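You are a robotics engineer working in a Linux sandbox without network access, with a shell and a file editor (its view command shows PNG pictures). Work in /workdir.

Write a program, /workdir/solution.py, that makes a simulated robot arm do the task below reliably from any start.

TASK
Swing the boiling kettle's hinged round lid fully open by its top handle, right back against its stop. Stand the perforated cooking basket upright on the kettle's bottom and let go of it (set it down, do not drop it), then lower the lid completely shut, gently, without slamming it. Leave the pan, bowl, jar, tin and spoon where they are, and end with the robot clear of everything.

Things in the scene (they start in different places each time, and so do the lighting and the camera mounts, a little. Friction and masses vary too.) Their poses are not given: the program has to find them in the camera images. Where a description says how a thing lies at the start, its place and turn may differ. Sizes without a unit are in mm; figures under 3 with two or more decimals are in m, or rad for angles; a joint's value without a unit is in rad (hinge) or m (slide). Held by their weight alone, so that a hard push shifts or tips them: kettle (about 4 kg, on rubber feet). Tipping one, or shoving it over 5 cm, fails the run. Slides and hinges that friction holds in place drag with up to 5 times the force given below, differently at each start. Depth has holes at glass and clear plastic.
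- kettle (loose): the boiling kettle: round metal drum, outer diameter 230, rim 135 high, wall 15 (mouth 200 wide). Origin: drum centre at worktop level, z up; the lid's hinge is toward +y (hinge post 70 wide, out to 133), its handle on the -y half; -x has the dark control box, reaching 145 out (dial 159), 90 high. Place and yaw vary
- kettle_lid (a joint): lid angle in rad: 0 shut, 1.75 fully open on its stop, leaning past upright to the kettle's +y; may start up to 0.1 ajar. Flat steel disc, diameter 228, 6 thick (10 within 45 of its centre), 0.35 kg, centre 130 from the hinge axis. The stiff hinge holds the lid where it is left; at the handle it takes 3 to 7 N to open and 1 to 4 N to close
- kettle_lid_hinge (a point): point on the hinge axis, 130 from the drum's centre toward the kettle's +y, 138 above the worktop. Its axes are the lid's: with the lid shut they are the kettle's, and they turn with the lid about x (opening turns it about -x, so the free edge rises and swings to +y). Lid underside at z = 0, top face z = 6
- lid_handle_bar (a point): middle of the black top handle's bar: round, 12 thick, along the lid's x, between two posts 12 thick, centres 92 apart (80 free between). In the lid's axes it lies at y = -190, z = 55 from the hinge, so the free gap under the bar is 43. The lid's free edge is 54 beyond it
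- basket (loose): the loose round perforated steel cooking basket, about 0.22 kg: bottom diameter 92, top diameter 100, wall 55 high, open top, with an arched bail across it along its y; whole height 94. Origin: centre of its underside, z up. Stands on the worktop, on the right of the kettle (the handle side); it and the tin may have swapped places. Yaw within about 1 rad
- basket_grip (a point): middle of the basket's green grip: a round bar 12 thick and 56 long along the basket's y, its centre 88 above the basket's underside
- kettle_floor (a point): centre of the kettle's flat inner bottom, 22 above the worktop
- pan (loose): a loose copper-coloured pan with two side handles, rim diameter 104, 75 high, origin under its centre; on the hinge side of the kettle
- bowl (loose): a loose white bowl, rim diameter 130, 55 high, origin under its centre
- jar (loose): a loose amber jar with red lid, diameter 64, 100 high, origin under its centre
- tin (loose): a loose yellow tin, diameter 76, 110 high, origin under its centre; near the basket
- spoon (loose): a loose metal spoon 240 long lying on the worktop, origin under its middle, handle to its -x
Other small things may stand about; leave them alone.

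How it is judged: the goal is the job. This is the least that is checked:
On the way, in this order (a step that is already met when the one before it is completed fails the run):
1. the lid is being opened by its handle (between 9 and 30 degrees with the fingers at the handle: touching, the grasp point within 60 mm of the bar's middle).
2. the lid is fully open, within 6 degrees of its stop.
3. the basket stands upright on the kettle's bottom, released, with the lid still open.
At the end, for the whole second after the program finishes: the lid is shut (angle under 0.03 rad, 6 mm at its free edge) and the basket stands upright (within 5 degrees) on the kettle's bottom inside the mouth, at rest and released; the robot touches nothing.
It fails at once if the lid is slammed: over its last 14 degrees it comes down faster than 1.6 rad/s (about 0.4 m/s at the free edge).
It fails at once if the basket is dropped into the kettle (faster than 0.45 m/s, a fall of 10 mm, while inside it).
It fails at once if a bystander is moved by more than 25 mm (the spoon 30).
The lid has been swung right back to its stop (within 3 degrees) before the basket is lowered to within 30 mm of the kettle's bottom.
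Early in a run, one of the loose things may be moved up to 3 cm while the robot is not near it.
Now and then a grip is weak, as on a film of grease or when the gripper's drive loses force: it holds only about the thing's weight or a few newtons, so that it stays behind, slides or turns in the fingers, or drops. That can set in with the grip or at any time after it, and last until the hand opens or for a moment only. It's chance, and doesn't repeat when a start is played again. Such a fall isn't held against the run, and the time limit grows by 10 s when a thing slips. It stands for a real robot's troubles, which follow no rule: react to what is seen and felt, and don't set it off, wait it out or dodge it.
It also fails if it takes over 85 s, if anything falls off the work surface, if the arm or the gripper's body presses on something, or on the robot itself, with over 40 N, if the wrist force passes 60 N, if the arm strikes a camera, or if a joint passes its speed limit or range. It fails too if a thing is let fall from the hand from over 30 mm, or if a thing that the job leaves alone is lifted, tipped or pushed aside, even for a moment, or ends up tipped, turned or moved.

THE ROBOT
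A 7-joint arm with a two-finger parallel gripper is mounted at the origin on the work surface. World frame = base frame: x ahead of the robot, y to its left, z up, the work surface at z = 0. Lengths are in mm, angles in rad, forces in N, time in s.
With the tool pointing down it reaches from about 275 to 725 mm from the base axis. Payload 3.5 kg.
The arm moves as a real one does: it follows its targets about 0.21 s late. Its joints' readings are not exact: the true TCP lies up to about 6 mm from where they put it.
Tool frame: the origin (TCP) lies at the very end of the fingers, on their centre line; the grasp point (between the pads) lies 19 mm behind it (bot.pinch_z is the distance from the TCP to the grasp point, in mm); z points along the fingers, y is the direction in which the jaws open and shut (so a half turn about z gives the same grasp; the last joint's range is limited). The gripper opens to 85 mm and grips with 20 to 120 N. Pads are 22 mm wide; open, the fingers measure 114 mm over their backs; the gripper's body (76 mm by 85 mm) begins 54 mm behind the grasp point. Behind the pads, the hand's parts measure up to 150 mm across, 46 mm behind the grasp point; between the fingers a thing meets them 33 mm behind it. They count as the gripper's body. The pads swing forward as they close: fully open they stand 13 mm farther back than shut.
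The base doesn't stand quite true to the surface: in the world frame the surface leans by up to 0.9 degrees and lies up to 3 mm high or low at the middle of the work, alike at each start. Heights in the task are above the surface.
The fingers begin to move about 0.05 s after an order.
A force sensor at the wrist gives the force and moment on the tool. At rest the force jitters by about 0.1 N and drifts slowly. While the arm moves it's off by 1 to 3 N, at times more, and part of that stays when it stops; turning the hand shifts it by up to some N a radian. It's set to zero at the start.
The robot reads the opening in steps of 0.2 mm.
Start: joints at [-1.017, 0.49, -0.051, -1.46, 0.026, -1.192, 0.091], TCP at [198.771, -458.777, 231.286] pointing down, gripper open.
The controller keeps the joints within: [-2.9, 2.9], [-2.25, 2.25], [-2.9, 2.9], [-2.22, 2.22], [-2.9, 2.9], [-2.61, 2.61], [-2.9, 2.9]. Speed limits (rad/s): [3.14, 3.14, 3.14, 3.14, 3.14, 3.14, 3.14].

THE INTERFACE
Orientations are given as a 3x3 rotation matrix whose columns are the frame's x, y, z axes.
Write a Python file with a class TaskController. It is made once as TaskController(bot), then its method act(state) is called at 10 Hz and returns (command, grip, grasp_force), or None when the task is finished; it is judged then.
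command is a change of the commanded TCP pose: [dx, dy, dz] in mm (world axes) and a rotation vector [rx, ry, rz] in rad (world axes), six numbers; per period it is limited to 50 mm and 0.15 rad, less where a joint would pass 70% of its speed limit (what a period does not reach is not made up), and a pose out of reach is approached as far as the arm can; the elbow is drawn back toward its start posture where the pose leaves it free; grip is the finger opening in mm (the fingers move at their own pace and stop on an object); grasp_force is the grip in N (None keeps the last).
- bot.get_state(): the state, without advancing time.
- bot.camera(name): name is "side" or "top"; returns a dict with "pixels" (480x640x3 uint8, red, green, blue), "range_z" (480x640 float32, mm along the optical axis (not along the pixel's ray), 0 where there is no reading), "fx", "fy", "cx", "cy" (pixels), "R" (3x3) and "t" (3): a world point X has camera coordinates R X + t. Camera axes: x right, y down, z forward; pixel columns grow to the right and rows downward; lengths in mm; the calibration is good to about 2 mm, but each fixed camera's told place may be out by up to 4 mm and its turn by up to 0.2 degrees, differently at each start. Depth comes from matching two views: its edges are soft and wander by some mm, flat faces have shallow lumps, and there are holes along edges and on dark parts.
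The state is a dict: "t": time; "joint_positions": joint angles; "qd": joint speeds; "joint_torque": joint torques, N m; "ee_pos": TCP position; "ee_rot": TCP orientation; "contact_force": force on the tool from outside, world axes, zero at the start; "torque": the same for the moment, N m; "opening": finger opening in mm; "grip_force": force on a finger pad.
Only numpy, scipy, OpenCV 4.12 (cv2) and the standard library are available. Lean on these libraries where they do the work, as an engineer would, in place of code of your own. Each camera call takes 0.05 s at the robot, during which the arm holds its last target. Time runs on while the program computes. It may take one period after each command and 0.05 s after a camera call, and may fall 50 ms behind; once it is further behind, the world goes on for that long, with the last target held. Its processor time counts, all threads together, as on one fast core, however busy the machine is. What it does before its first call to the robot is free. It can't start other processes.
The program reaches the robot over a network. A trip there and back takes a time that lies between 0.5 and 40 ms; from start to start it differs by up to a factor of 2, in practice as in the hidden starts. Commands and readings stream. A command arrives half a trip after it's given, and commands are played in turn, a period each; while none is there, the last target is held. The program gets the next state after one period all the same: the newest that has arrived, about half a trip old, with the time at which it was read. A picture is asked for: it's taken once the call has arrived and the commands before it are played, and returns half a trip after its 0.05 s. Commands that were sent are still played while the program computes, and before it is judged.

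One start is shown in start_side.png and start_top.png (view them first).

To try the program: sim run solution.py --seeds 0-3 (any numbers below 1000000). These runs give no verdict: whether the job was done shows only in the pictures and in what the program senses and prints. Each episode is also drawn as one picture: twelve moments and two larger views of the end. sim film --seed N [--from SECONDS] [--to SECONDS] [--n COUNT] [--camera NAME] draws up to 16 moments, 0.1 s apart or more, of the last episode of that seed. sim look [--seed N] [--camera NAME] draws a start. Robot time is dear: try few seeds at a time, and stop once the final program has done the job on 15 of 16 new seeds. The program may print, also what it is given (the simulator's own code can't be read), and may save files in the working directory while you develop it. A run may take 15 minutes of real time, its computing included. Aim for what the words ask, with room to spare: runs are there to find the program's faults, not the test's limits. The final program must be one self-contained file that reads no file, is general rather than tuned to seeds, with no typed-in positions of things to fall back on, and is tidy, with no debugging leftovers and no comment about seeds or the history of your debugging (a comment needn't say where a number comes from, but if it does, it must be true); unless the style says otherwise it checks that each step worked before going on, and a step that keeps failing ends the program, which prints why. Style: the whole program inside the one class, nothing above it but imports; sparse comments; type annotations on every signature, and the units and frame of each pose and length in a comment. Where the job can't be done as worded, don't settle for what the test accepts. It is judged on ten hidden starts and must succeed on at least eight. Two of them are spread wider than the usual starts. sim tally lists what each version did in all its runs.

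View /workdir/start_side.png

View /workdir/start_top.png

```bash
cd /workdir; ls -la; sim --help; sim run --help; sim look --help; sim film --help; python3 -V; nproc
```

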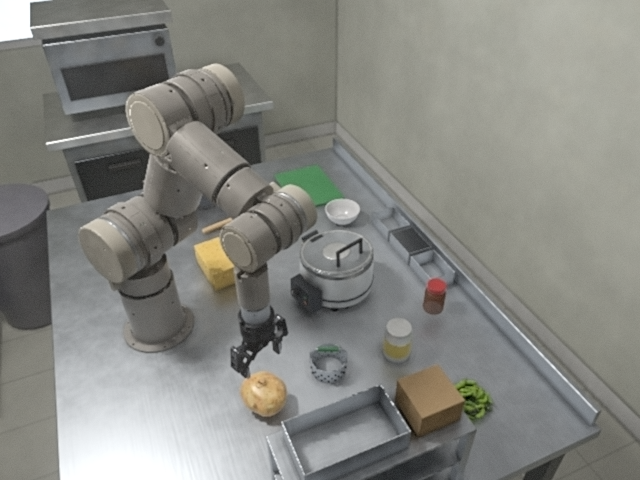

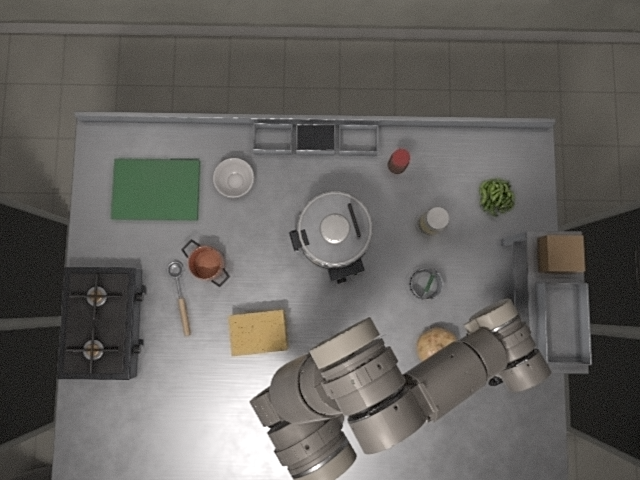

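```text
total 816
drwxr-xr-x  3 agent agent   4096 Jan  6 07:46 .
drwxr-xr-x 23 root  root    4096 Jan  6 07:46 ..
drwxr-xr-x  2 agent agent   4096 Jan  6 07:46 pics
-rw-r--r--  1 agent agent 396719 Jan  1  1970 start_side.png
-rw-r--r--  1 agent agent 423412 Jan  1  1970 start_top.png
usage: sim [-h] {run,look,film,tally} ...

positional arguments:
  {run,look,film,tally}

options:
  -h, --help            show this help message and exit
usage: sim run [-h] [--seeds SEEDS] [--film] program

positional arguments:
  program

options:
  -h, --help     show this help message and exit
  --seeds SEEDS
  --film
usage: sim look [-h] [--seed SEED] [--camera CAMERA]

options:
  -h, --help       show this help message and exit
  --seed SEED
  --camera CAMERA
usage: sim film [-h] [--seed SEED] [--from START] [--to STOP] [--n N]
                [--camera CAMERA]

options:
  -h, --help       show this help message and exit
  --seed SEED
  --from START
  --to STOP
  --n N
  --camera CAMERA
Python 3.13.15
4
```

```bash
cd /workdir; mkdir -p data; cat > cap.py <<'E'
import numpy as np, pickle, time, os
class TaskController:
    def __init__(s,bot):
        s.bot=bot; s.n=0
        print([a for a in dir(bot) if not a.startswith('_')], bot.pinch_z)
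    def act(s,st):
        d={'st':st}
        for c in('top','side'):
            d[c]=[s.bot.camera(c) for _ in range(3)]
        i=len(os.listdir('/workdir/data'))
        pickle.dump(d,open('/workdir/data/cap_%d_%d.pkl'%(i,os.getpid()),'wb'))
        print(i,st)
        for c in('top','side'):
            print({k:v for k,v in d[c][0].items() if k not in('pixels','range_z')})
        return None
E
sim run cap.py --seeds 0-3; ls data pics; sim tally
```

```text
seed 0: ran (1.71 s)
  peaks (forces smoothed over 0.04 s; joint_speed as a share of its limit): {'wrist_N': 0.25, 'joint_speed': 0.0}
  printed:
    ['PlanningError', 'camera', 'get_state', 'pinch_z'] 18.700000000000003
    1 {'t': 0.0, 'joint_positions': array([-1.0164647 ,  0.49780279, -0.04882223, -1.46656521,  0.02673471,
           -1.19225957,  0.09110747]), 'qd': array([-0.00019294,  0.00462512,  0.00174507, -0.00367687,  0.00160403,
            0.00186737,  0.00012464]), 'joint_torque': array([-5.41015131e-01, -6.49067210e+01, -7.76029138e+00,  2.26413377e+01,
           -1.99540184e+00, -1.59442347e-01,  1.25498848e-02]), 'ee_pos': array([ 198.01347982, -454.84622962,  225.18723179]), 'ee_rot': array([[ 3.98657311e-01, -9.17082195e-01, -5.70928410e-03],
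           [-9.16985506e-01, -3.98698184e-01,  1.33168556e-02],
           [-1.44889324e-02, -7.35310821e-05, -9.99895027e-01]]), 'contact_force': array([0., 0., 0.]), 'torque': array([-0.00156379, -0.00101152, -0.00235219]), 'grip_force': 0.0, 'opening': 85.32}
    {'fx': 549.961468626526, 'fy': 549.961468626526, 'cx': 322.85390059936964, 'cy': 235.67900637052935, 'R': array([[-0.0059027 , -0.99997732, -0.00324318],
           [-0.9912266 ,  0.00627923, -0.13202422],
           [ 0.13204159,  0.00243543, -0.99124119]]), 't': array([ -34.11325251,  552.85226847, 1711.03510919])}
    {'fx': 530.8817963720927, 'fy': 530.8817963720927, 'cx': 322.07312110203674, 'cy': 243.91582475172947, 'R': array([[ 0.91865067, -0.39485915,  0.01293033],
           [-0.2362956 , -0.57538892, -0.7830019 ],
           [ 0.31661543,  0.71624984, -0.6218849 ]]), 't': array([-513.38404421,  217.79283186, 1603.72344703])}
seed 1: ran (1.79 s)
  peaks (forces smoothed over 0.04 s; joint_speed as a share of its limit): {'wrist_N': 0.25, 'joint_speed': 0.0}
  printed:
    ['PlanningError', 'camera', 'get_state', 'pinch_z'] 18.700000000000003
    3 {'t': 0.0, 'joint_positions': array([-1.01645969,  0.49780739, -0.04882921, -1.4665702 ,  0.02673612,
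           -1.19224632,  0.09109756]), 'qd': array([-7.02075603e-05,  4.93681171e-03,  3.34633582e-03, -2.95080158e-03,
            1.70938293e-03,  1.23030299e-03,  3.65089146e-04]), 'joint_torque': array([-5.39185999e-01, -6.48931105e+01, -7.75374833e+00,  2.26575395e+01,
           -1.98327779e+00, -1.54214968e-01,  1.23367812e-02]), 'ee_pos': array([ 198.01342277, -454.84739283,  225.18394935]), 'ee_rot': array([[ 3.98664736e-01, -9.17078966e-01, -5.70944032e-03],
           [-9.16982343e-01, -3.98705611e-01,  1.33123677e-02],
           [-1.44848783e-02, -7.17156024e-05, -9.99895086e-01]]), 'contact_force': array([0., 0., 0.]), 'torque': array([ 0.00232116, -0.00531071,  0.00157123]), 'grip_force': 0.0, 'opening': 85.32}
    {'fx': 549.961468626526, 'fy': 549.961468626526, 'cx': 322.85390059936964, 'cy': 235.67900637052935, 'R': array([[-0.02006031, -0.9997693 , -0.00767676],
           [-0.99024004,  0.02092715, -0.13779229],
           [ 0.13792115,  0.00483768, -0.9904314 ]]), 't': array([ -12.11410035,  551.21207475, 1732.22277901])}
    {'fx': 530.8817963720927, 'fy': 530.8817963720927, 'cx': 322.07312110203674, 'cy': 243.91582475172947, 'R': array([[ 0.90944261, -0.41551585, -0.01614692],
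           [-0.2726804 , -0.56660145, -0.77756556],
           [ 0.31394194,  0.7115542 , -0.62859453]]), 't': array([-497.6354518 ,  241.84950707, 1604.7182185 ])}
seed 2: ran (1.71 s)
  peaks (forces smoothed over 0.04 s; joint_speed as a share of its limit): {'wrist_N': 0.25, 'joint_speed': 0.0}
  printed:
    ['PlanningError', 'camera', 'get_state', 'pinch_z'] 18.700000000000003
    2 {'t': 0.0, 'joint_positions': array([-1.01645295,  0.49780756, -0.04882599, -1.46656568,  0.02673067,
           -1.1922423 ,  0.0911009 ]), 'qd': array([ 0.00116955,  0.00527168,  0.00294313, -0.00428875,  0.00160577,
            0.00080206,  0.00010565]), 'joint_torque': array([-5.41260670e-01, -6.49056034e+01, -7.77409027e+00,  2.26411893e+01,
           -1.99167310e+00, -1.58518623e-01, -2.17200460e-03]), 'ee_pos': array([ 198.0183822 , -454.84987599,  225.18528701]), 'ee_rot': array([[ 3.98672475e-01, -9.17075607e-01, -5.70865079e-03],
           [-9.16979113e-01, -3.98713338e-01,  1.33033681e-02],
           [-1.44763096e-02, -6.89731312e-05, -9.99895210e-01]]), 'contact_force': array([0., 0., 0.]), 'torque': array([ 0.00058458,  0.00304978, -0.00166102]), 'grip_force': 0.0, 'opening': 85.32}
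    {'fx': 549.961468626526, 'fy': 549.961468626526, 'cx': 322.85390059936964, 'cy': 235.67900637052935, 'R': array([[ 0.01473062, -0.99977012,  0.01557928],
           [-0.9906945 , -0.01670176, -0.13507573],
           [ 0.13530488, -0.01344456, -0.99071279]]), 't': array([ -46.74477464,  555.57698248, 1735.06576037])}
    {'fx': 530.8817963720927, 'fy': 530.8817963720927, 'cx': 322.07312110203674, 'cy': 243.91582475172947, 'R': array([[ 0.91240236, -0.40902717,  0.01478908],
           [-0.25084826, -0.58737925, -0.76945485],
           [ 0.32341474,  0.69834261, -0.63852996]]), 't': array([-521.79631609,  223.58729972, 1613.64586328])}
seed 3: ran (1.77 s)
  peaks (forces smoothed over 0.04 s; joint_speed as a share of its limit): {'wrist_N': 0.25, 'joint_speed': 0.0}
  printed:
    ['PlanningError', 'camera', 'get_state', 'pinch_z'] 18.700000000000003
    0 {'t': 0.0, 'joint_positions': array([-1.01645781,  0.49780666, -0.048831  , -1.46656625,  0.02674287,
           -1.19224896,  0.09110248]), 'qd': array([ 7.31447526e-04,  5.43732472e-03,  2.27452581e-03, -4.09333239e-03,
            1.19915323e-03,  8.25591383e-05, -3.80041788e-06]), 'joint_torque': array([-5.27442482e-01, -6.48997913e+01, -7.76698439e+00,  2.26287594e+01,
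           -1.99202695e+00, -1.50618757e-01,  1.51773473e-02]), 'ee_pos': array([ 198.01583261, -454.84687621,  225.18519754]), 'ee_rot': array([[ 3.98658320e-01, -9.17081792e-01, -5.70362426e-03],
           [-9.16985157e-01, -3.98699112e-01,  1.33131788e-02],
           [-1.44833038e-02, -7.72707153e-05, -9.99895108e-01]]), 'contact_force': array([0., 0., 0.]), 'torque': array([-0.00154483, -0.0021476 , -0.00328405]), 'grip_force': 0.0, 'opening': 85.32}
    {'fx': 549.961468626526, 'fy': 549.961468626526, 'cx': 322.85390059936964, 'cy': 235.67900637052935, 'R': array([[ 0.02327789, -0.99969136, -0.00867851],
           [-0.99320148, -0.02213465, -0.1142842 ],
           [ 0.11405683,  0.0112798 , -0.99341019]]), 't': array([ -23.1311751 ,  531.92133348, 1747.00512794])}
    {'fx': 530.8817963720927, 'fy': 530.8817963720927, 'cx': 322.07312110203674, 'cy': 243.91582475172947, 'R': array([[ 0.9135327 , -0.40652102,  0.01409513],
           [-0.24408923, -0.57557738, -0.78046853],
           [ 0.3253897 ,  0.70954305, -0.62503616]]), 't': array([-501.40686806,  222.11527346, 1589.95191126])}
4 run
data:
cap_0_885.pkl
cap_1_881.pkl
cap_2_883.pkl
cap_3_882.pkl

pics:
version 1, cap.py: 4 runs, on seeds 0-3; peak wrist force 0 N, highest fall 0 mm, largest shift of a thing to be left alone 0 mm
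The program as it stands hasn't run.
```

```bash
cd /workdir; cat > v1.py <<'E'
import pickle,glob,numpy as np,cv2
def cloud(c):
    z=c['range_z']; v,u=np.mgrid[:480,:640]
    P=np.stack([(u-c['cx'])/c['fx']*z,(v-c['cy'])/c['fy']*z,z],-1)
    return (P-c['t'])@c['R']
def proj(c,X):
    p=np.asarray(X)@c['R'].T+c['t']; return np.stack([p[...,0]/p[...,2]*c['fx']+c['cx'],p[...,1]/p[...,2]*c['fy']+c['cy']],-1)
if __name__=='__main__':
  for cam in('top','side'):
    rows=[]
    for f in sorted(glob.glob('data/cap*')):
        d=pickle.load(open(f,'rb')); c=d[cam][0]; W=cloud(c)
        u,v=proj(c,[520,-130,60]).astype(int)
        sl=np.s_[v-80:v+80,u-120:u+120]
        h=cv2.applyColorMap(np.clip((W[...,2]+10)/220*255,0,255).astype(np.uint8),cv2.COLORMAP_TURBO); h[c['range_z']==0]=0
        rows.append(cv2.resize(np.hstack([c['pixels'][sl][...,::-1],h[sl]]),None,fx=3,fy=3,interpolation=cv2.INTER_NEAREST))
        a,b=d[cam][0]['range_z'],d[cam][1]['range_z'];m=(a>0)&(b>0); print(np.median(abs(a-b)[m]),np.std((a-b)[sl][m[sl]]))
    cv2.imwrite(f'v_{cam}.png',np.vstack(rows))
E
python3 v1.py
```

View /workdir/v_top.png

View /workdir/v_side.png

```text
5.737915 7.337927
5.7180176 7.6559057
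5.7627563 7.9257755
5.8063965 8.454268
5.4188232 8.696262
5.797119 8.848722
6.2592773 9.636752
5.227783 8.689361
```

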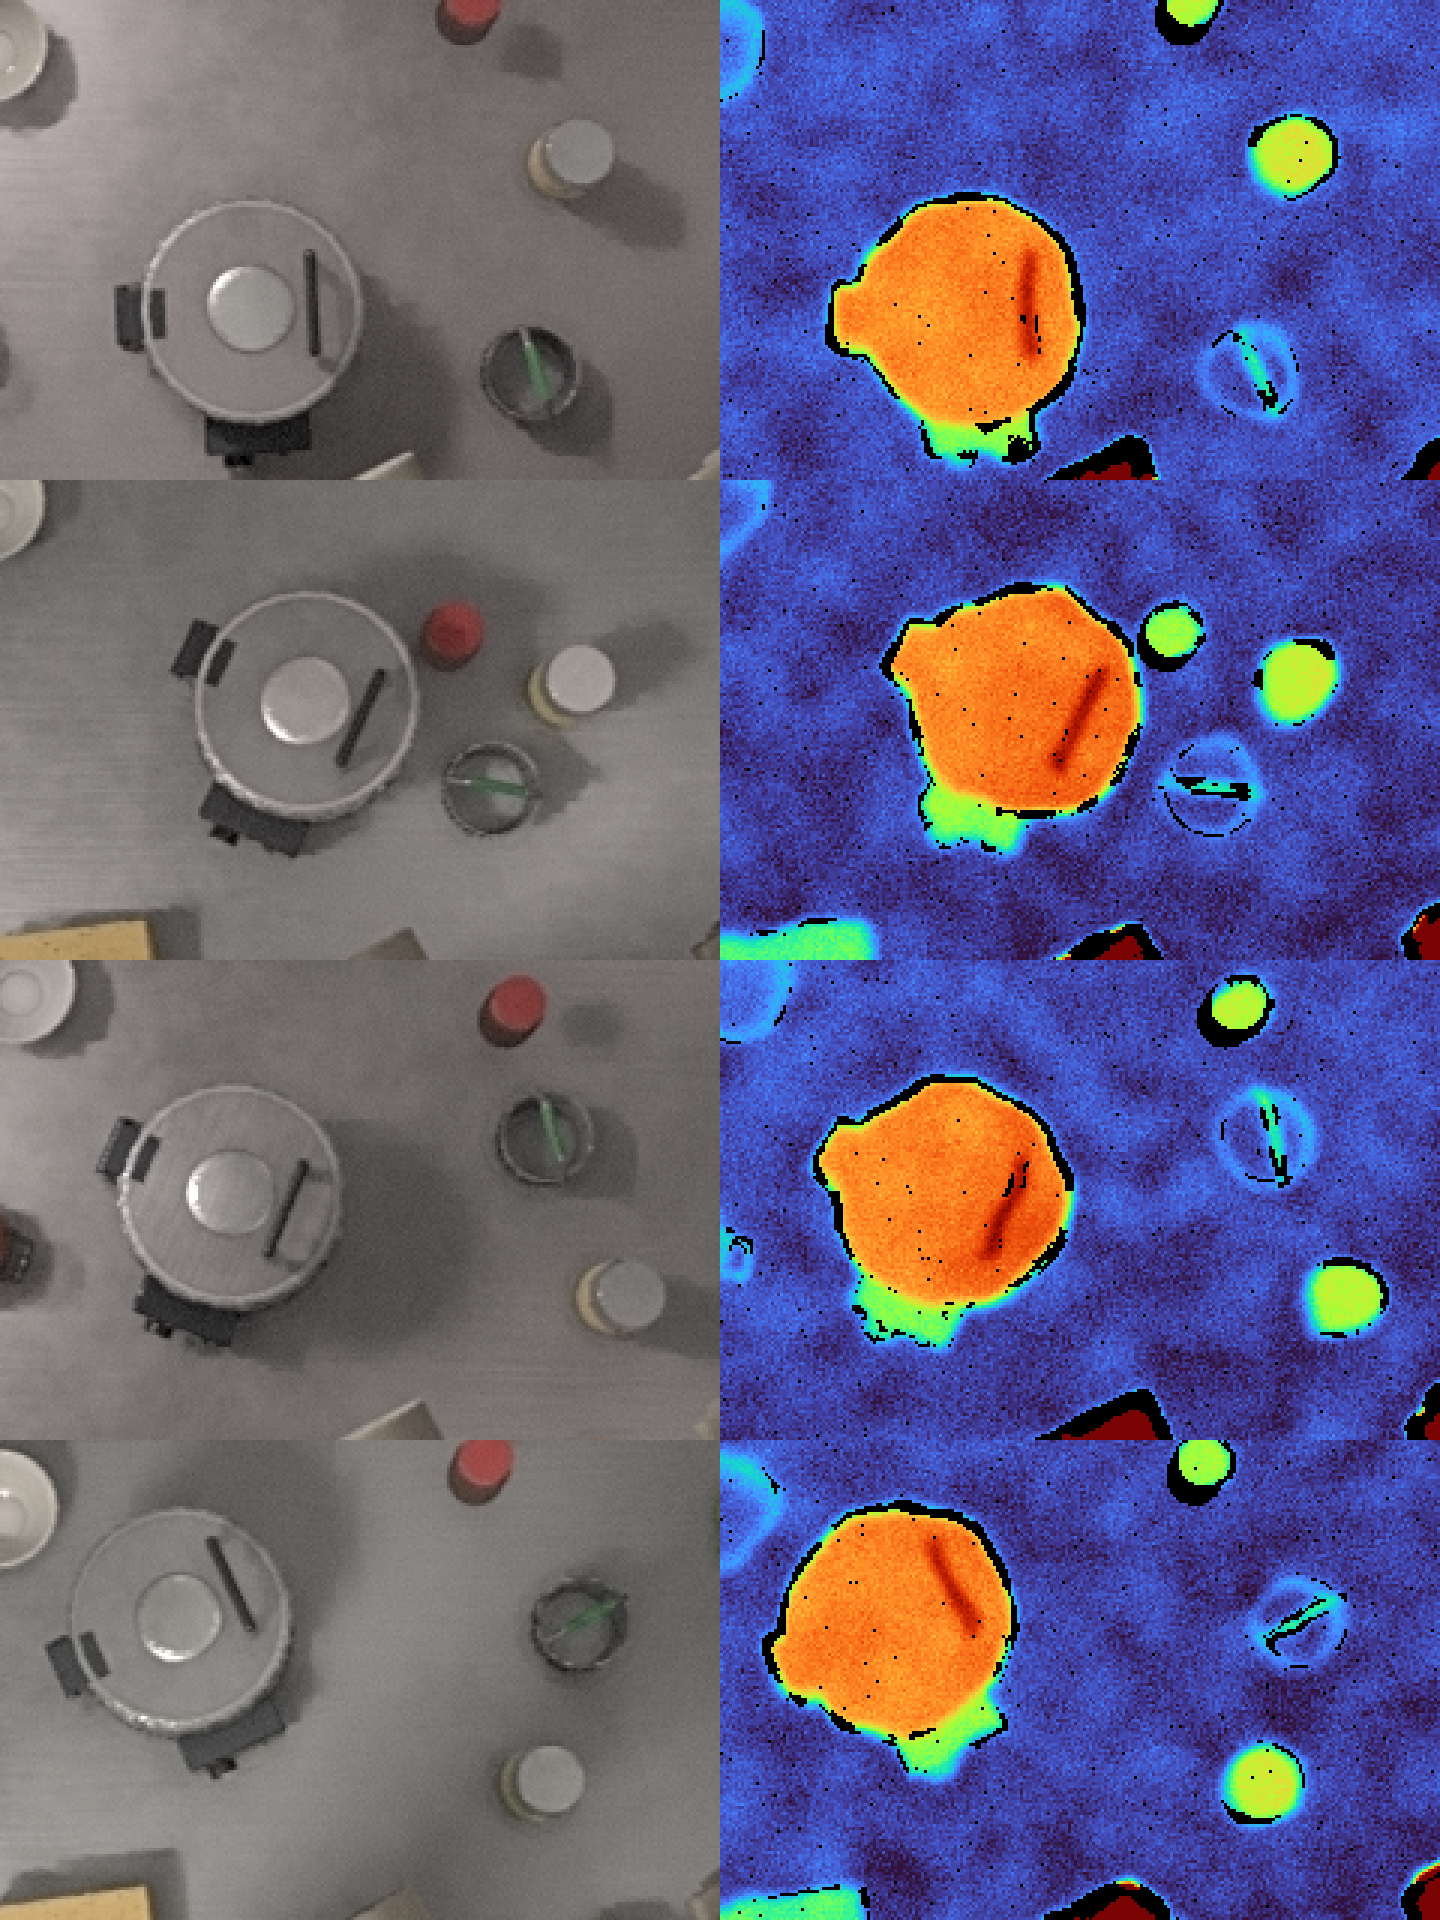

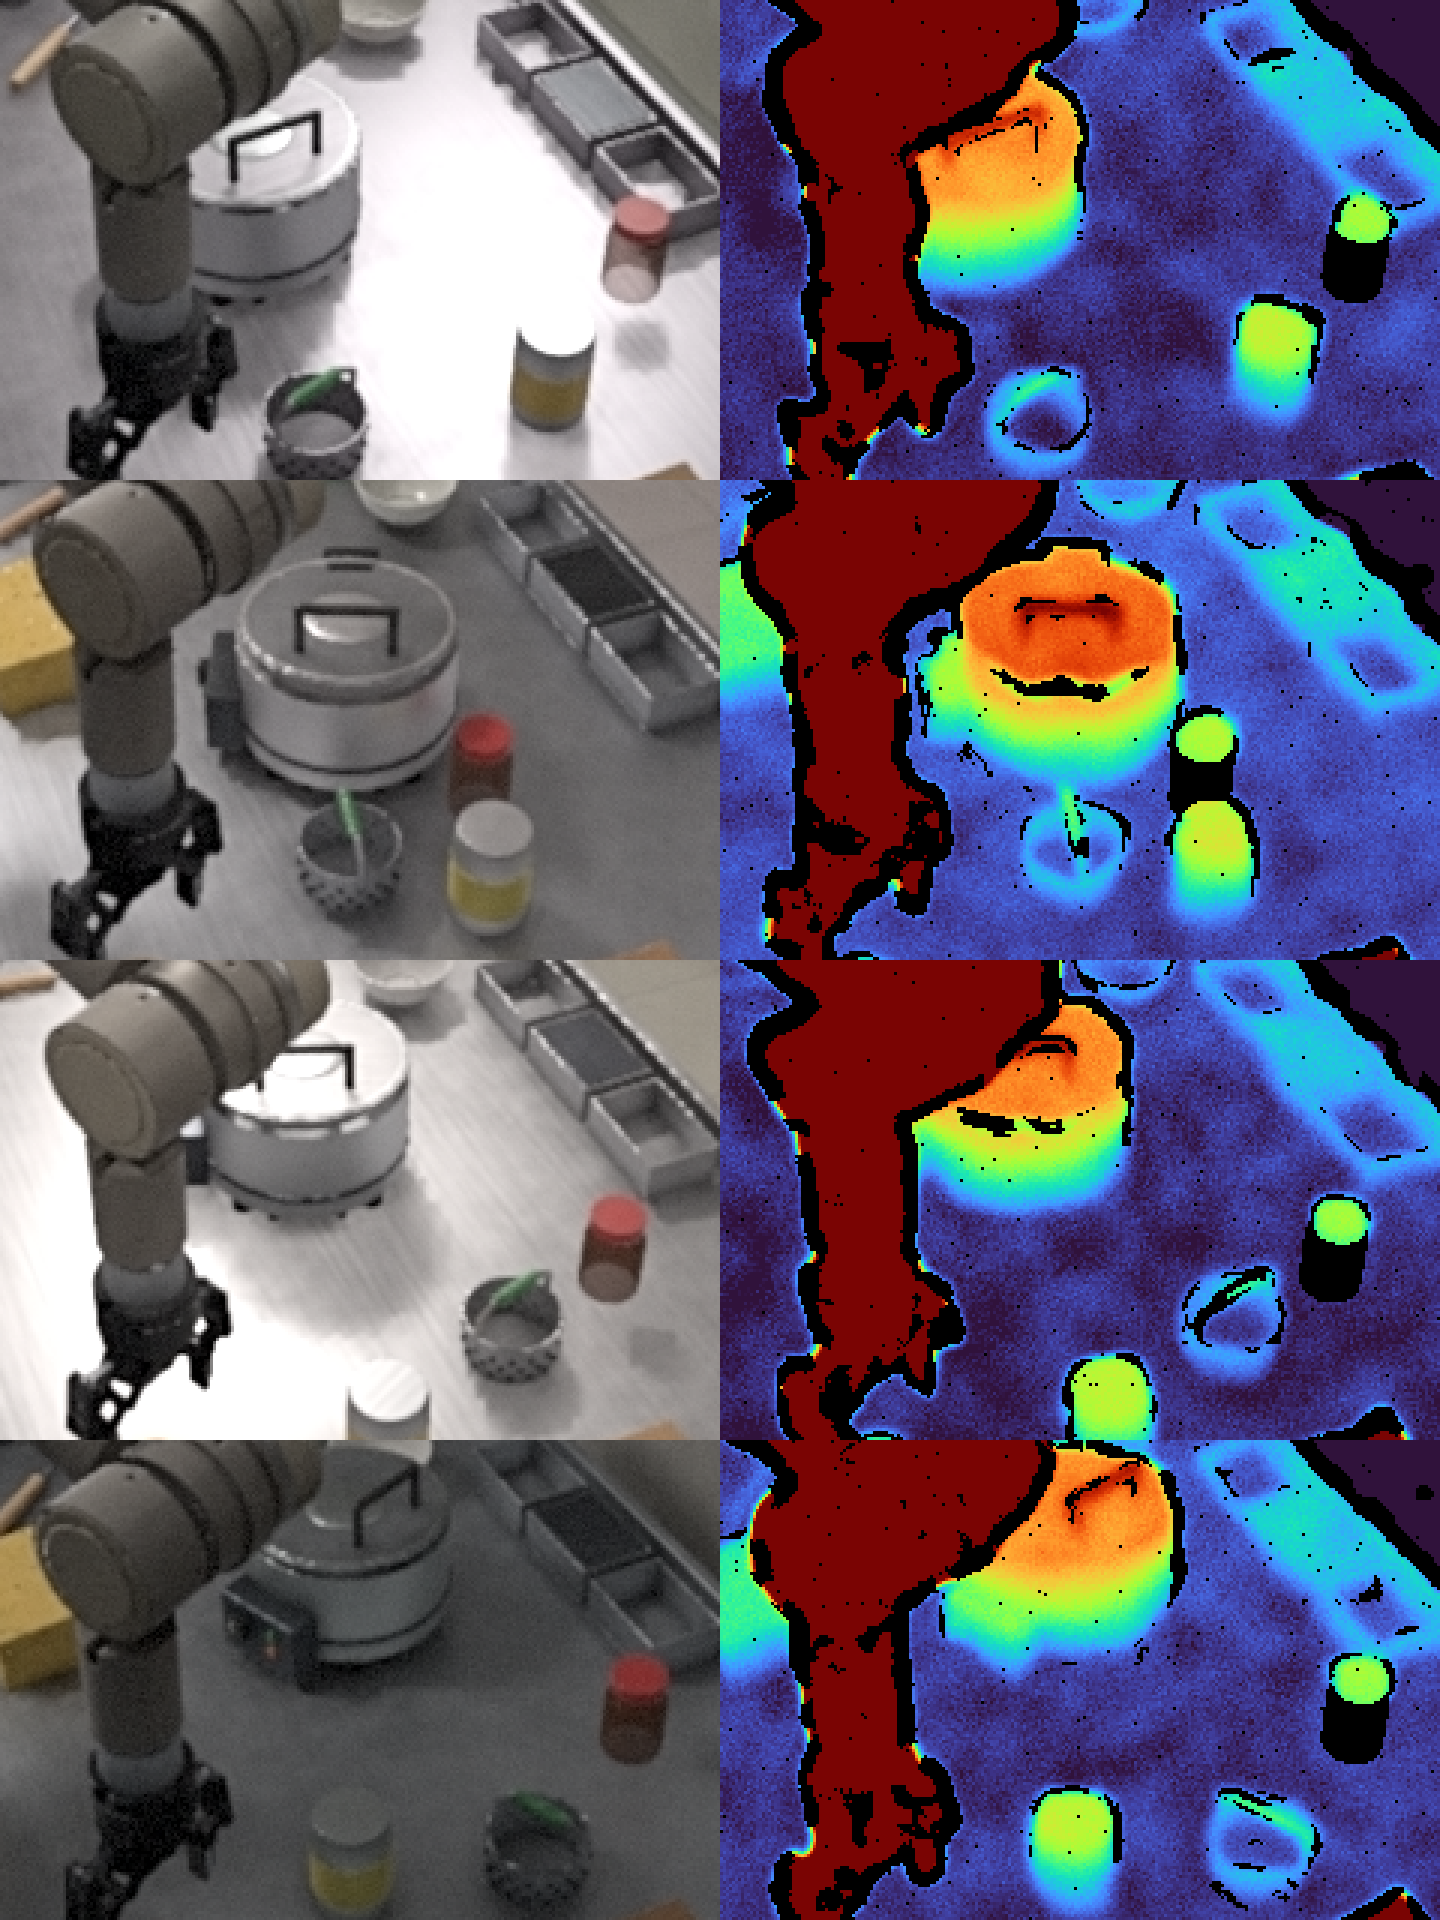

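```bash
cd /workdir; cat > ex1.py <<'E'
import numpy as np, pickle, os
from scipy.spatial.transform import Rotation as Ro
class TaskController:
    def __init__(s,bot):
        s.bot=bot; s.g=None; s.log=[]; s.pics=[]; s.grip=85
    def move(s,p,R,T):
        p0,R0=s.p.copy(),s.R.copy(); rv=Ro.from_matrix(R@R0.T).as_rotvec(); n=int(T*10)
        for i in range(1,n+1):
            u=i/n;u=u*u*(3-2*u)
            pn=p0+(np.array(p)-p0)*u; Rn=Ro.from_rotvec(rv*u).as_matrix()@R0
            c=np.r_[pn-s.p,Ro.from_matrix(Rn@s.R.T).as_rotvec()]; s.p,s.R=pn,Rn
            yield c
        for i in range(10): yield np.zeros(6)
        s.pics.append((s.st,{c:s.bot.camera(c) for c in('top','side')}))
    def run(s):
        D=np.diag([1.,-1,-1])
        r=lambda x=0,y=0,z=0:Ro.from_euler('yxz',[y,x,z],degrees=True).as_matrix()@D
        for i in range(10): yield np.zeros(6)
        yield from s.move(s.p+[0,0,130],s.R,1)
        yield from s.move([480,-200,330],r(),2)
        s.grip=35
        yield from s.move([480,-100,300],r(50),2)
        yield from s.move([480,-100,300],r(50,-25),1.5)
        yield from s.move([480,50,380],r(0,-25),2)
        yield from s.move([480,220,330],r(-50,-25),2)
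        s.grip=0
        yield from s.move([480,220,330],r(-50,0),1.5)
        yield from s.move([400,0,300],r(0,0,60),2.5)
        yield from s.move([650,-200,280],r(0,0,-70),3)
        yield from s.move([400,-350,280],r(0,0,-40),1.2)
    def act(s,st):
        s.st=st
        if s.g is None: s.p=st['ee_pos'].copy(); s.R=st['ee_rot'].copy(); s.g=s.run()
        c=next(s.g,None)
        s.log.append(dict(st,p=s.p,R=s.R))
        if c is None:
            pickle.dump((s.log,s.pics),open('/workdir/data/ex1.pkl','wb')); return None
        return c,s.grip,30
E
sim run ex1.py --seeds 4; ls pics
cat > a1.py <<'E'
import pickle,numpy as np
from scipy.spatial.transform import Rotation as Ro
np.set_printoptions(precision=2,suppress=True,linewidth=200)
L,P=pickle.load(open('data/ex1.pkl','rb'))
for l in L[::3]: print('%.2f'%l['t'],l['ee_pos'],l['ee_pos']-l['p'],Ro.from_matrix(l['ee_rot']@l['R'].T).as_rotvec(degrees=True),l['contact_force'],l['joint_positions'],l['opening'])
E
python3 a1.py
```

```text
seed 4: ran (32.64 s)
  peaks (forces smoothed over 0.04 s; joint_speed as a share of its limit): {'wrist_N': 1.12, 'joint_speed': 0.4}
seed 4 drawn, picture: /workdir/pics/film_5_4.png
1 run
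film_5_4.png
0.00 [ 198.02 -454.85  225.19] [0. 0. 0.] [0. 0. 0.] [0. 0. 0.] [-1.02  0.5  -0.05 -1.47  0.03 -1.19  0.09] 85.32
0.28 [ 197.97 -454.92  225.27] [-0.05 -0.07  0.08] [-0.01 -0.   -0.01] [-0.05 -0.27  0.45] [-1.02  0.5  -0.05 -1.47  0.03 -1.19  0.09] 85.104
0.58 [ 197.96 -454.91  225.26] [-0.05 -0.06  0.07] [-0.01 -0.   -0.01] [ 0.21 -0.11  0.07] [-1.02  0.5  -0.05 -1.47  0.03 -1.19  0.09] 85.104
0.88 [ 197.97 -454.9   225.25] [-0.04 -0.05  0.06] [-0.01 -0.   -0.01] [ 0.14  0.28 -0.14] [-1.02  0.5  -0.05 -1.47  0.03 -1.19  0.09] 85.104
1.18 [ 197.97 -454.76  225.65] [ -0.05   0.09 -27.61] [ 0.02  0.01 -0.  ] [ 0.26  0.31 -0.47] [-1.02  0.5  -0.05 -1.47  0.03 -1.19  0.09] 85.104
1.48 [ 198.58 -457.97  255.74] [  0.56  -3.12 -53.69] [-0.58 -0.25 -0.08] [ 0.58  0.02 -1.69] [-1.02  0.47 -0.04 -1.42  0.02 -1.26  0.1 ] 85.104
1.78 [ 198.96 -458.61  307.69] [  0.94  -3.76 -43.86] [-0.66 -0.31 -0.07] [ 0.83 -0.07 -0.08] [-1.03  0.43 -0.02 -1.31  0.01 -1.4   0.1 ] 85.104
2.08 [ 198.99 -458.95  350.87] [ 0.98 -4.1  -4.32] [-0.79 -0.36 -0.07] [0.59 0.2  1.01] [-1.05  0.41  0.   -1.21  0.   -1.53  0.11] 85.104
2.38 [ 198.66 -458.49  359.84] [ 0.64 -3.64  4.66] [-0.69 -0.3  -0.07] [0.03 0.34 0.2 ] [-1.06  0.41  0.01 -1.18 -0.   -1.55  0.11] 85.104
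2.68 [ 198.71 -458.67  361.04] [ 0.7  -3.82  5.85] [-0.74 -0.31 -0.07] [-0.21  0.56  0.35] [-1.06  0.41  0.01 -1.18 -0.   -1.56  0.12] 85.104
2.98 [ 198.8  -458.81  361.3 ] [-1.26 -5.81  6.3 ] [-0.76 -0.33 -0.55] [-0.03  0.45  0.04] [-1.06  0.4   0.01 -1.18 -0.01 -1.56  0.12] 85.104
3.45 [ 200.29 -457.03  361.75] [-27.05 -28.68   9.18] [-0.72 -0.29 -6.52] [ 0.76 -0.51  0.46] [-1.05  0.4   0.02 -1.18 -0.01 -1.56  0.11] 85.104
3.75 [ 225.79 -434.71  359.14] [-51.68 -51.66  11.05] [ -0.59  -0.36 -12.48] [ 0.13 -0.32  0.49] [-1.    0.37  0.03 -1.23 -0.01 -1.53  0.08] 85.104
4.05 [ 273.39 -392.33  355.25] [-65.61 -64.9   12.66] [ -0.45  -0.49 -15.89] [ 0.31 -0.75 -1.34] [-0.89  0.33  0.06 -1.3  -0.02 -1.5   0.03] 85.104
4.35 [ 333.16 -338.52  350.13] [-67.39 -66.72  13.03] [ -0.29  -0.61 -16.32] [ 1.29 -1.33 -0.81] [-0.76  0.3   0.12 -1.35 -0.03 -1.48 -0.03] 85.104
4.65 [ 393.23 -282.63  345.49] [-57.44 -56.13  12.87] [ -0.19  -0.73 -13.69] [ 3.74 -1.27 -0.11] [-0.64  0.3   0.18 -1.36 -0.05 -1.47 -0.1 ] 85.104
4.95 [ 444.79 -236.21  340.4 ] [-33.17 -34.37  10.22] [-0.09 -0.86 -8.03] [ 2.79 -0.84  0.15] [-0.54  0.34  0.24 -1.33 -0.08 -1.47 -0.16] 85.104
5.25 [ 474.28 -209.87  336.49] [-5.72 -9.87  6.49] [ 0.01 -0.8  -1.63] [ 4.48 -1.23 -0.22] [-0.48  0.37  0.26 -1.29 -0.09 -1.48 -0.2 ] 85.104
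5.55 [ 479.96 -205.45  336.39] [-0.04 -5.45  6.39] [-0.14 -0.8  -0.2 ] [ 3.79 -1.4   0.31] [-0.46  0.38  0.25 -1.28 -0.09 -1.48 -0.22] 85.104
5.85 [ 480.62 -204.24  336.15] [ 0.62 -4.24  6.15] [-0.03 -0.82 -0.09] [ 3.66 -1.13  0.09] [-0.44  0.39  0.23 -1.27 -0.08 -1.48 -0.22] 85.104
6.15 [ 480.74 -203.98  336.1 ] [ 0.74 -4.71  6.31] [-0.37 -0.82 -0.07] [ 3.9  -1.12 -0.17] [-0.43  0.39  0.21 -1.26 -0.08 -1.48 -0.23] 85.104
6.62 [ 480.89 -202.24  335.86] [  0.89 -12.64   8.98] [-4.69 -0.82 -0.03] [ 3.66 -1.54  0.23] [-0.42  0.4   0.19 -1.25 -0.06 -1.49 -0.24] 56.16
6.92 [ 480.08 -194.94  333.07] [  0.08 -23.11  11.52] [-9.35 -0.73 -0.31] [ 4.05 -1.56  0.32] [-0.45  0.42  0.19 -1.21  0.01 -1.53 -0.27] 34.992
7.22 [ 480.15 -178.4   327.46] [  0.15 -28.4   12.46] [-11.98  -0.62  -0.46] [ 3.93 -2.32 -0.74] [-0.53  0.46  0.22 -1.16  0.12 -1.59 -0.32] 34.992
7.52 [ 480.23 -157.45  320.5 ] [  0.23 -29.28  12.05] [-12.35  -0.49  -0.6 ] [ 3.   -2.21 -1.39] [-0.62  0.51  0.26 -1.12  0.26 -1.67 -0.37] 34.992
7.82 [ 480.34 -136.04  313.59] [  0.34 -25.64  10.47] [-10.4   -0.39  -0.7 ] [ 4.54 -2.4  -2.39] [-0.7   0.57  0.3  -1.1   0.39 -1.73 -0.41] 34.992
8.12 [ 481.29 -118.63  308.68] [  1.29 -17.9    8.46] [-6.21 -0.47 -0.81] [ 4.06 -2.3  -3.4 ] [-0.77  0.63  0.34 -1.1   0.49 -1.77 -0.43] 34.992
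8.42 [ 480.84 -106.71  306.22] [ 0.84 -6.71  6.22] [-1.22 -0.44 -0.71] [ 3.41 -1.61 -3.6 ] [-0.8   0.66  0.37 -1.11  0.54 -1.78 -0.44] 34.992
8.72 [ 480.81 -104.07  306.42] [ 0.81 -4.07  6.42] [-0.14 -0.53 -0.63] [ 3.87 -1.77 -3.54] [-0.81  0.67  0.38 -1.12  0.55 -1.79 -0.44] 34.992
9.02 [ 480.79 -103.24  306.42] [ 0.79 -3.24  6.42] [ 0.14 -0.49 -0.64] [ 4.04 -2.02 -3.35] [-0.82  0.67  0.39 -1.12  0.55 -1.79 -0.44] 34.992
9.32 [ 480.69 -103.73  305.46] [ 0.69 -3.73  5.46] [ 0.11 -0.2  -0.43] [ 3.85 -1.87 -3.41] [-0.82  0.67  0.4  -1.13  0.54 -1.78 -0.44] 34.992
9.78 [ 480.77 -104.05  305.58] [ 0.77 -4.05  5.58] [-0.07  2.1   2.42] [ 3.95 -2.3  -3.19] [-0.83  0.66  0.4  -1.14  0.54 -1.77 -0.44] 34.992
10.08 [ 480.8  -103.78  306.19] [ 0.8  -3.78  6.19] [0.   4.15 4.91] [ 3.35 -1.31 -3.51] [-0.85  0.62  0.38 -1.21  0.58 -1.71 -0.48] 34.992
10.38 [ 480.65 -103.69  306.6 ] [ 0.65 -3.69  6.6 ] [-0.01  4.67  5.59] [ 3.51 -1.7  -3.52] [-0.88  0.56  0.33 -1.32  0.66 -1.61 -0.56] 34.992
10.68 [ 480.48 -103.73  306.88] [ 0.48 -3.73  6.88] [-0.04  3.47  4.16] [ 2.88 -1.8  -3.02] [-0.91  0.5   0.28 -1.45  0.75 -1.51 -0.66] 34.992
10.98 [ 480.4  -103.89  306.87] [ 0.4  -3.89  6.87] [-0.05  0.78  0.89] [ 3.38 -1.24 -3.22] [-0.92  0.46  0.24 -1.54  0.82 -1.44 -0.74] 34.992
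11.28 [ 480.83 -103.9   306.22] [ 0.83 -3.9   6.22] [ 0.01 -0.37 -0.5 ] [ 2.7  -1.63 -3.07] [-0.93  0.45  0.23 -1.57  0.85 -1.41 -0.77] 34.992
11.58 [ 480.73 -104.45  306.09] [ 0.73 -4.45  6.09] [ 0.03 -0.48 -0.71] [ 2.7  -1.47 -3.22] [-0.93  0.45  0.22 -1.57  0.86 -1.41 -0.77] 34.992
11.88 [ 480.74 -104.25  306.08] [ 0.74 -4.25  6.08] [ 0.01 -0.49 -0.72] [ 2.87 -1.39 -3.13] [-0.93  0.45  0.22 -1.57  0.86 -1.41 -0.77] 34.992
12.34 [ 480.73 -103.63  305.98] [  0.73 -12.74   1.12] [ 3.02 -0.48 -0.67] [ 3.26 -1.41 -3.08] [-0.92  0.45  0.22 -1.57  0.86 -1.41 -0.77] 34.992
12.64 [481.   -95.39 310.55] [  1.   -27.79  -6.73] [ 8.05 -0.53 -0.64] [ 2.83 -1.85 -2.94] [-0.89  0.4   0.21 -1.59  0.84 -1.38 -0.76] 34.992
12.94 [480.94 -73.33 322.16] [  0.94 -37.12 -11.86] [11.28 -0.51 -0.5 ] [ 2.46 -2.82 -2.97] [-0.78  0.28  0.18 -1.64  0.8  -1.29 -0.7 ] 34.992
13.24 [480.04 -42.73 337.93] [  0.04 -39.93 -13.91] [12.31 -0.39 -0.38] [ 2.76 -1.33 -2.13] [-0.6   0.13  0.16 -1.71  0.68 -1.16 -0.55] 34.992
13.54 [477.96 -11.17 355.19] [ -2.04 -37.73 -12.31] [11.15 -0.31 -0.43] [ 3.34 -1.93 -1.76] [-0.39 -0.    0.19 -1.77  0.45 -1.02 -0.29] 34.992
13.84 [477.36  18.19 371.69] [ -2.64 -27.61  -6.07] [ 7.79 -0.48 -0.23] [ 3.63 -1.73 -0.01] [-0.21 -0.09  0.26 -1.83  0.17 -0.95  0.03] 34.992
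14.14 [478.91  39.12 384.23] [ -1.09 -10.88   4.23] [ 2.53 -0.97 -0.05] [ 3.46 -0.7   0.22] [-0.09 -0.12  0.32 -1.86 -0.04 -0.94  0.26] 34.992
14.44 [478.81  45.61 386.72] [-1.19 -4.39  6.72] [ 0.28 -0.94 -0.03] [ 3.25 -1.74  0.16] [-0.01 -0.11  0.3  -1.86 -0.11 -0.95  0.34] 34.992
14.74 [480.46  45.83 386.  ] [ 0.46 -4.17  6.  ] [ 0.07 -0.82 -0.1 ] [ 2.85 -1.42  0.32] [ 0.05 -0.09  0.25 -1.84 -0.13 -0.95  0.36] 34.992
15.04 [480.69  46.03 386.02] [ 0.69 -3.97  6.02] [ 0.04 -0.82 -0.08] [ 3.13 -1.58  0.49] [ 0.1  -0.07  0.21 -1.83 -0.14 -0.95  0.36] 34.992
15.51 [480.78  46.4  386.03] [  0.78 -13.93   9.07] [ 2.97 -0.83 -0.07] [ 3.03 -1.66  0.14] [ 0.15 -0.06  0.16 -1.82 -0.15 -0.95  0.37] 34.992
15.81 [481.41  53.82 384.43] [  1.41 -32.9   15.23] [ 8.07 -0.92 -0.26] [ 2.21 -1.75  0.67] [ 0.22 -0.05  0.16 -1.83 -0.24 -0.96  0.47] 34.992
16.11 [480.85  78.35 376.34] [  0.85 -43.94  17.6 ] [11.45 -0.62 -0.09] [ 2.87 -1.37  0.43] [ 0.33 -0.01  0.21 -1.87 -0.43 -1.01  0.69] 34.992
16.41 [479.88 111.97 364.11] [ -0.12 -48.19  16.51] [12.42 -0.22  0.1 ] [ 2.34 -0.39  1.13] [ 0.47  0.09  0.27 -1.87 -0.63 -1.14  0.92] 34.992
16.71 [481.03 150.11 353.04] [  1.03 -43.32  15.23] [11.24 -0.22  0.34] [ 3.66 -0.57  1.43] [ 0.61  0.25  0.3  -1.81 -0.78 -1.32  1.07] 34.992
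17.01 [481.42 186.1  342.22] [  1.42 -29.14  10.82] [ 7.79 -0.21  0.68] [3.68 1.11 2.13] [ 0.73  0.42  0.31 -1.71 -0.86 -1.5   1.14] 34.992
17.31 [481.12 209.9  334.34] [  1.12 -10.1    4.34] [ 2.41 -0.27  0.74] [2.48 1.92 2.54] [ 0.82  0.55  0.28 -1.61 -0.9  -1.61  1.15] 34.992
17.61 [481.5  215.63 336.28] [ 1.5  -4.37  6.28] [ 0.19 -0.65  0.67] [3.45 1.76 2.67] [ 0.87  0.59  0.23 -1.56 -0.91 -1.64  1.13] 34.992
17.91 [480.82 215.8  336.4 ] [ 0.82 -4.2   6.4 ] [ 0.03 -0.61  0.58] [3.17 1.91 2.32] [ 0.91  0.61  0.17 -1.53 -0.89 -1.62  1.12] 34.992
18.21 [480.74 216.04 336.07] [ 0.74 -3.96  6.07] [ 0.02 -0.58  0.59] [3.16 1.4  2.38] [ 0.94  0.62  0.12 -1.52 -0.87 -1.61  1.1 ] 34.992
18.67 [480.56 216.17 336.  ] [ 0.56 -3.83  6.  ] [ 0.02 -2.16  2.54] [3.   1.52 2.23] [ 0.97  0.64  0.07 -1.49 -0.85 -1.59  1.08] 19.223999999999997
18.97 [480.42 217.18 335.97] [ 0.42 -2.82  5.97] [ 0.04 -4.68  5.61] [2.98 1.4  2.51] [ 0.98  0.67  0.05 -1.43 -0.81 -1.62  1.04] 0.0
19.27 [480.97 216.08 336.64] [ 0.97 -3.92  6.64] [-0.12 -5.93  6.81] [3.17 0.92 2.02] [ 0.95  0.73  0.05 -1.28 -0.76 -1.72  0.97] 0.0
19.57 [481.14 216.55 336.1 ] [ 1.14 -3.45  6.1 ] [-0.17 -5.31  6.12] [3.15 1.74 2.24] [ 0.89  0.82  0.08 -1.08 -0.71 -1.86  0.89] 0.0
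19.87 [481.29 216.6  335.34] [ 1.29 -3.4   5.34] [-0.18 -2.9   3.32] [3.63 1.32 2.45] [ 0.85  0.9   0.11 -0.89 -0.69 -2.    0.83] 0.0
20.17 [481.04 216.37 334.66] [ 1.04 -3.63  4.66] [-0.13 -0.84  0.96] [4.15 1.52 2.3 ] [ 0.83  0.95  0.12 -0.79 -0.69 -2.07  0.79] 0.0
20.47 [481.09 215.36 336.07] [ 1.09 -4.64  6.07] [ 0.01 -0.6   0.54] [4.18 1.78 2.51] [ 0.83  0.96  0.11 -0.77 -0.68 -2.08  0.78] 0.0
20.77 [480.39 215.78 336.34] [ 0.39 -4.22  6.34] [-0.06 -0.54  0.54] [3.93 1.55 2.07] [ 0.83  0.96  0.1  -0.76 -0.67 -2.08  0.78] 0.0
21.23 [480.7  216.05 336.1 ] [2.15 0.05 6.64] [-0.83 -1.06 -0.44] [3.58 1.7  2.49] [ 0.84  0.97  0.08 -0.75 -0.66 -2.08  0.77] 0.0
21.53 [479.78 212.64 333.9 ] [ 8.1  15.52  7.02] [-3.89 -2.75 -4.18] [3.4  1.8  1.84] [ 0.84  0.94  0.06 -0.8  -0.64 -2.04  0.76] 0.0
21.83 [474.37 196.15 333.24] [13.7  29.32 10.49] [-6.51 -4.45 -7.54] [3.48 2.22 1.69] [ 0.85  0.83  0.   -0.98 -0.57 -1.9   0.71] 0.0
22.13 [463.75 168.29 330.65] [16.59 38.59 12.97] [-8.06 -5.49 -9.69] [3.98 1.62 1.68] [ 0.85  0.67 -0.05 -1.21 -0.5  -1.7   0.58] 0.0
22.43 [450.31 131.16 326.51] [17.48 40.87 14.2 ] [ -8.55  -5.79 -10.75] [5.47 2.2  0.93] [ 0.81  0.5  -0.1  -1.42 -0.43 -1.5   0.37] 0.0
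22.73 [435.42  91.2  321.36] [16.09 38.04 14.11] [ -8.02  -5.42 -10.5 ] [4.98 0.51 2.23] [ 0.72  0.34 -0.13 -1.57 -0.34 -1.34  0.07] 0.0
23.03 [421.21  53.38 316.26] [12.89 30.5  13.14] [-6.54 -4.56 -8.93] [6.11 1.02 1.26] [ 0.58  0.25 -0.15 -1.64 -0.21 -1.26 -0.29] 0.0
23.33 [409.09  22.09 310.88] [ 7.64 18.09 10.33] [-4.1  -3.14 -6.01] [ 6.51  0.65 -0.31] [ 0.42  0.22 -0.17 -1.64 -0.07 -1.25 -0.65] 0.0
23.63 [402.26   2.16 309.62] [2.26 2.16 9.62] [-0.71 -1.57 -1.99] [ 6.56  0.69 -0.42] [ 0.3   0.22 -0.17 -1.61  0.02 -1.28 -0.88] 0.0
23.93 [400.46  -3.77 307.72] [ 0.46 -3.77  7.72] [ 0.59 -0.72 -0.31] [6.31 0.73 0.14] [ 0.26  0.23 -0.17 -1.6   0.05 -1.3  -0.96] 0.0
24.23 [400.57  -4.15 306.34] [ 0.57 -4.15  6.34] [ 0.69 -0.46 -0.11] [6.35 0.63 0.45] [ 0.26  0.24 -0.17 -1.6   0.05 -1.3  -0.97] 0.0
24.53 [400.73  -3.92 306.12] [ 0.73 -3.92  6.12] [ 0.71 -0.42 -0.07] [6.25 0.87 0.35] [ 0.26  0.24 -0.17 -1.6   0.05 -1.3  -0.97] 0.0
24.99 [401.01  -3.77 306.08] [-5.99  1.83  6.64] [ 0.71 -0.44  3.55] [6.34 0.73 0.27] [ 0.26  0.24 -0.17 -1.6   0.05 -1.3  -0.97] 0.0
25.29 [407.4   -8.77 305.6 ] [-18.6   12.03   7.68] [ 0.66 -0.52 10.06] [6.38 1.17 0.23] [ 0.24  0.25 -0.17 -1.58  0.06 -1.3  -0.93] 0.0
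25.59 [424.9  -22.74 303.99] [-29.1   20.46   8.31] [ 0.54 -0.6  15.52] [ 6.65  0.65 -0.25] [ 0.21  0.3  -0.19 -1.52  0.07 -1.31 -0.81] 0.0
25.89 [451.69 -43.91 301.53] [-36.31  26.49   8.57] [ 0.36 -0.67 19.31] [ 6.28 -1.07  0.99] [ 0.16  0.38 -0.2  -1.43  0.08 -1.33 -0.63] 0.0
26.19 [484.89 -70.22 298.37] [-40.11  29.78   8.37] [ 0.12 -0.68 21.35] [ 4.86 -0.97 -0.43] [ 0.1   0.47 -0.21 -1.31  0.1  -1.36 -0.4 ] 0.0
26.49 [ 521.02 -100.52  295.1 ] [-40.98  29.08   8.06] [-0.21 -0.58 21.51] [ 1.93 -1.17 -0.04] [ 0.03  0.57 -0.21 -1.16  0.11 -1.41 -0.12] 0.0
26.79 [ 558.06 -129.43  291.25] [-37.94  27.37   6.93] [-0.35 -0.44 20.04] [ 2.65 -1.39  0.27] [-0.04  0.68 -0.19 -0.99  0.12 -1.47  0.18] 0.0
27.09 [ 592.52 -156.37  287.52] [-31.48  22.83   5.44] [-0.44 -0.25 16.85] [ 1.55 -1.03  0.4 ] [-0.11  0.78 -0.15 -0.81  0.1  -1.55  0.48] 0.0
27.39 [ 621.25 -179.32  284.36] [-21.75  15.08   3.8 ] [-0.54 -0.04 11.92] [ 0.63 -0.29  0.  ] [-0.16  0.88 -0.08 -0.61  0.06 -1.65  0.74] 0.0
27.69 [ 641.29 -195.47  281.94] [-8.71  4.53  1.94] [-0.59  0.09  5.2 ] [ 0.08 -0.58  0.43] [-0.21  0.96 -0.   -0.43 -0.01 -1.75  0.92] 0.0
27.99 [ 649.48 -202.76  281.43] [-0.52 -2.76  1.43] [-0.62  0.06  0.62] [-0.63  0.01 -0.05] [-0.23  1.    0.07 -0.33 -0.07 -1.81  1.01] 0.0
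28.29 [ 650.89 -203.9   285.99] [ 0.89 -3.9   5.99] [-0.78 -0.29 -0.04] [0.27 0.04 0.15] [-0.23  0.99  0.11 -0.34 -0.11 -1.81  1.02] 0.0
28.59 [ 650.55 -203.89  286.09] [ 0.55 -3.89  6.09] [-0.77 -0.25 -0.08] [ 0.24 -0.03  0.24] [-0.24  0.97  0.15 -0.36 -0.14 -1.81  1.03] 0.0
29.06 [ 650.71 -203.91  286.2 ] [19.23  7.2   6.2 ] [-0.76 -0.3  -2.29] [ 0.28 -0.12  0.38] [-0.25  0.96  0.19 -0.38 -0.17 -1.8   1.04] 0.0
29.36 [ 635.34 -213.31  285.1 ] [79.38 43.11  5.1 ] [-0.76 -0.36 -8.78] [ 0.91  0.67 -0.15] [-0.27  0.89  0.15 -0.53 -0.13 -1.72  0.98] 0.0
29.66 [ 568.43 -255.79  287.91] [103.61  55.32   7.91] [ -0.86  -0.51 -11.64] [ 2.19  0.23 -0.75] [-0.35  0.73  0.06 -0.85 -0.05 -1.55  0.73] 0.0
29.96 [ 479.08 -309.9   288.76] [74.16 37.15  8.76] [-0.8  -0.66 -8.67] [ 1.49 -1.3   0.72] [-0.47  0.59  0.01 -1.1  -0.01 -1.43  0.39] 0.0
30.26 [ 415.   -346.82  288.72] [15.    3.18  8.72] [-0.78 -0.7  -2.11] [ 0.8  -0.73 -0.04] [-0.58  0.52 -0.01 -1.23  0.   -1.38  0.14] 0.0
30.56 [ 401.9  -353.57  287.02] [ 1.9  -3.57  7.02] [-0.63 -0.67 -0.25] [ 1.37 -0.67 -0.03] [-0.61  0.51 -0.01 -1.25  0.   -1.37  0.08] 0.0
30.86 [ 401.05 -353.6   286.09] [ 1.05 -3.6   6.09] [-0.51 -0.65 -0.08] [ 1.46 -0.42  0.08] [-0.61  0.51 -0.01 -1.25  0.   -1.37  0.08] 0.0
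31.16 [ 400.93 -353.68  286.06] [ 0.93 -3.68  6.06] [-0.5  -0.66 -0.04] [ 1.61 -0.89 -0.14] [-0.61  0.51 -0.01 -1.25  0.   -1.37  0.08] 0.0
```

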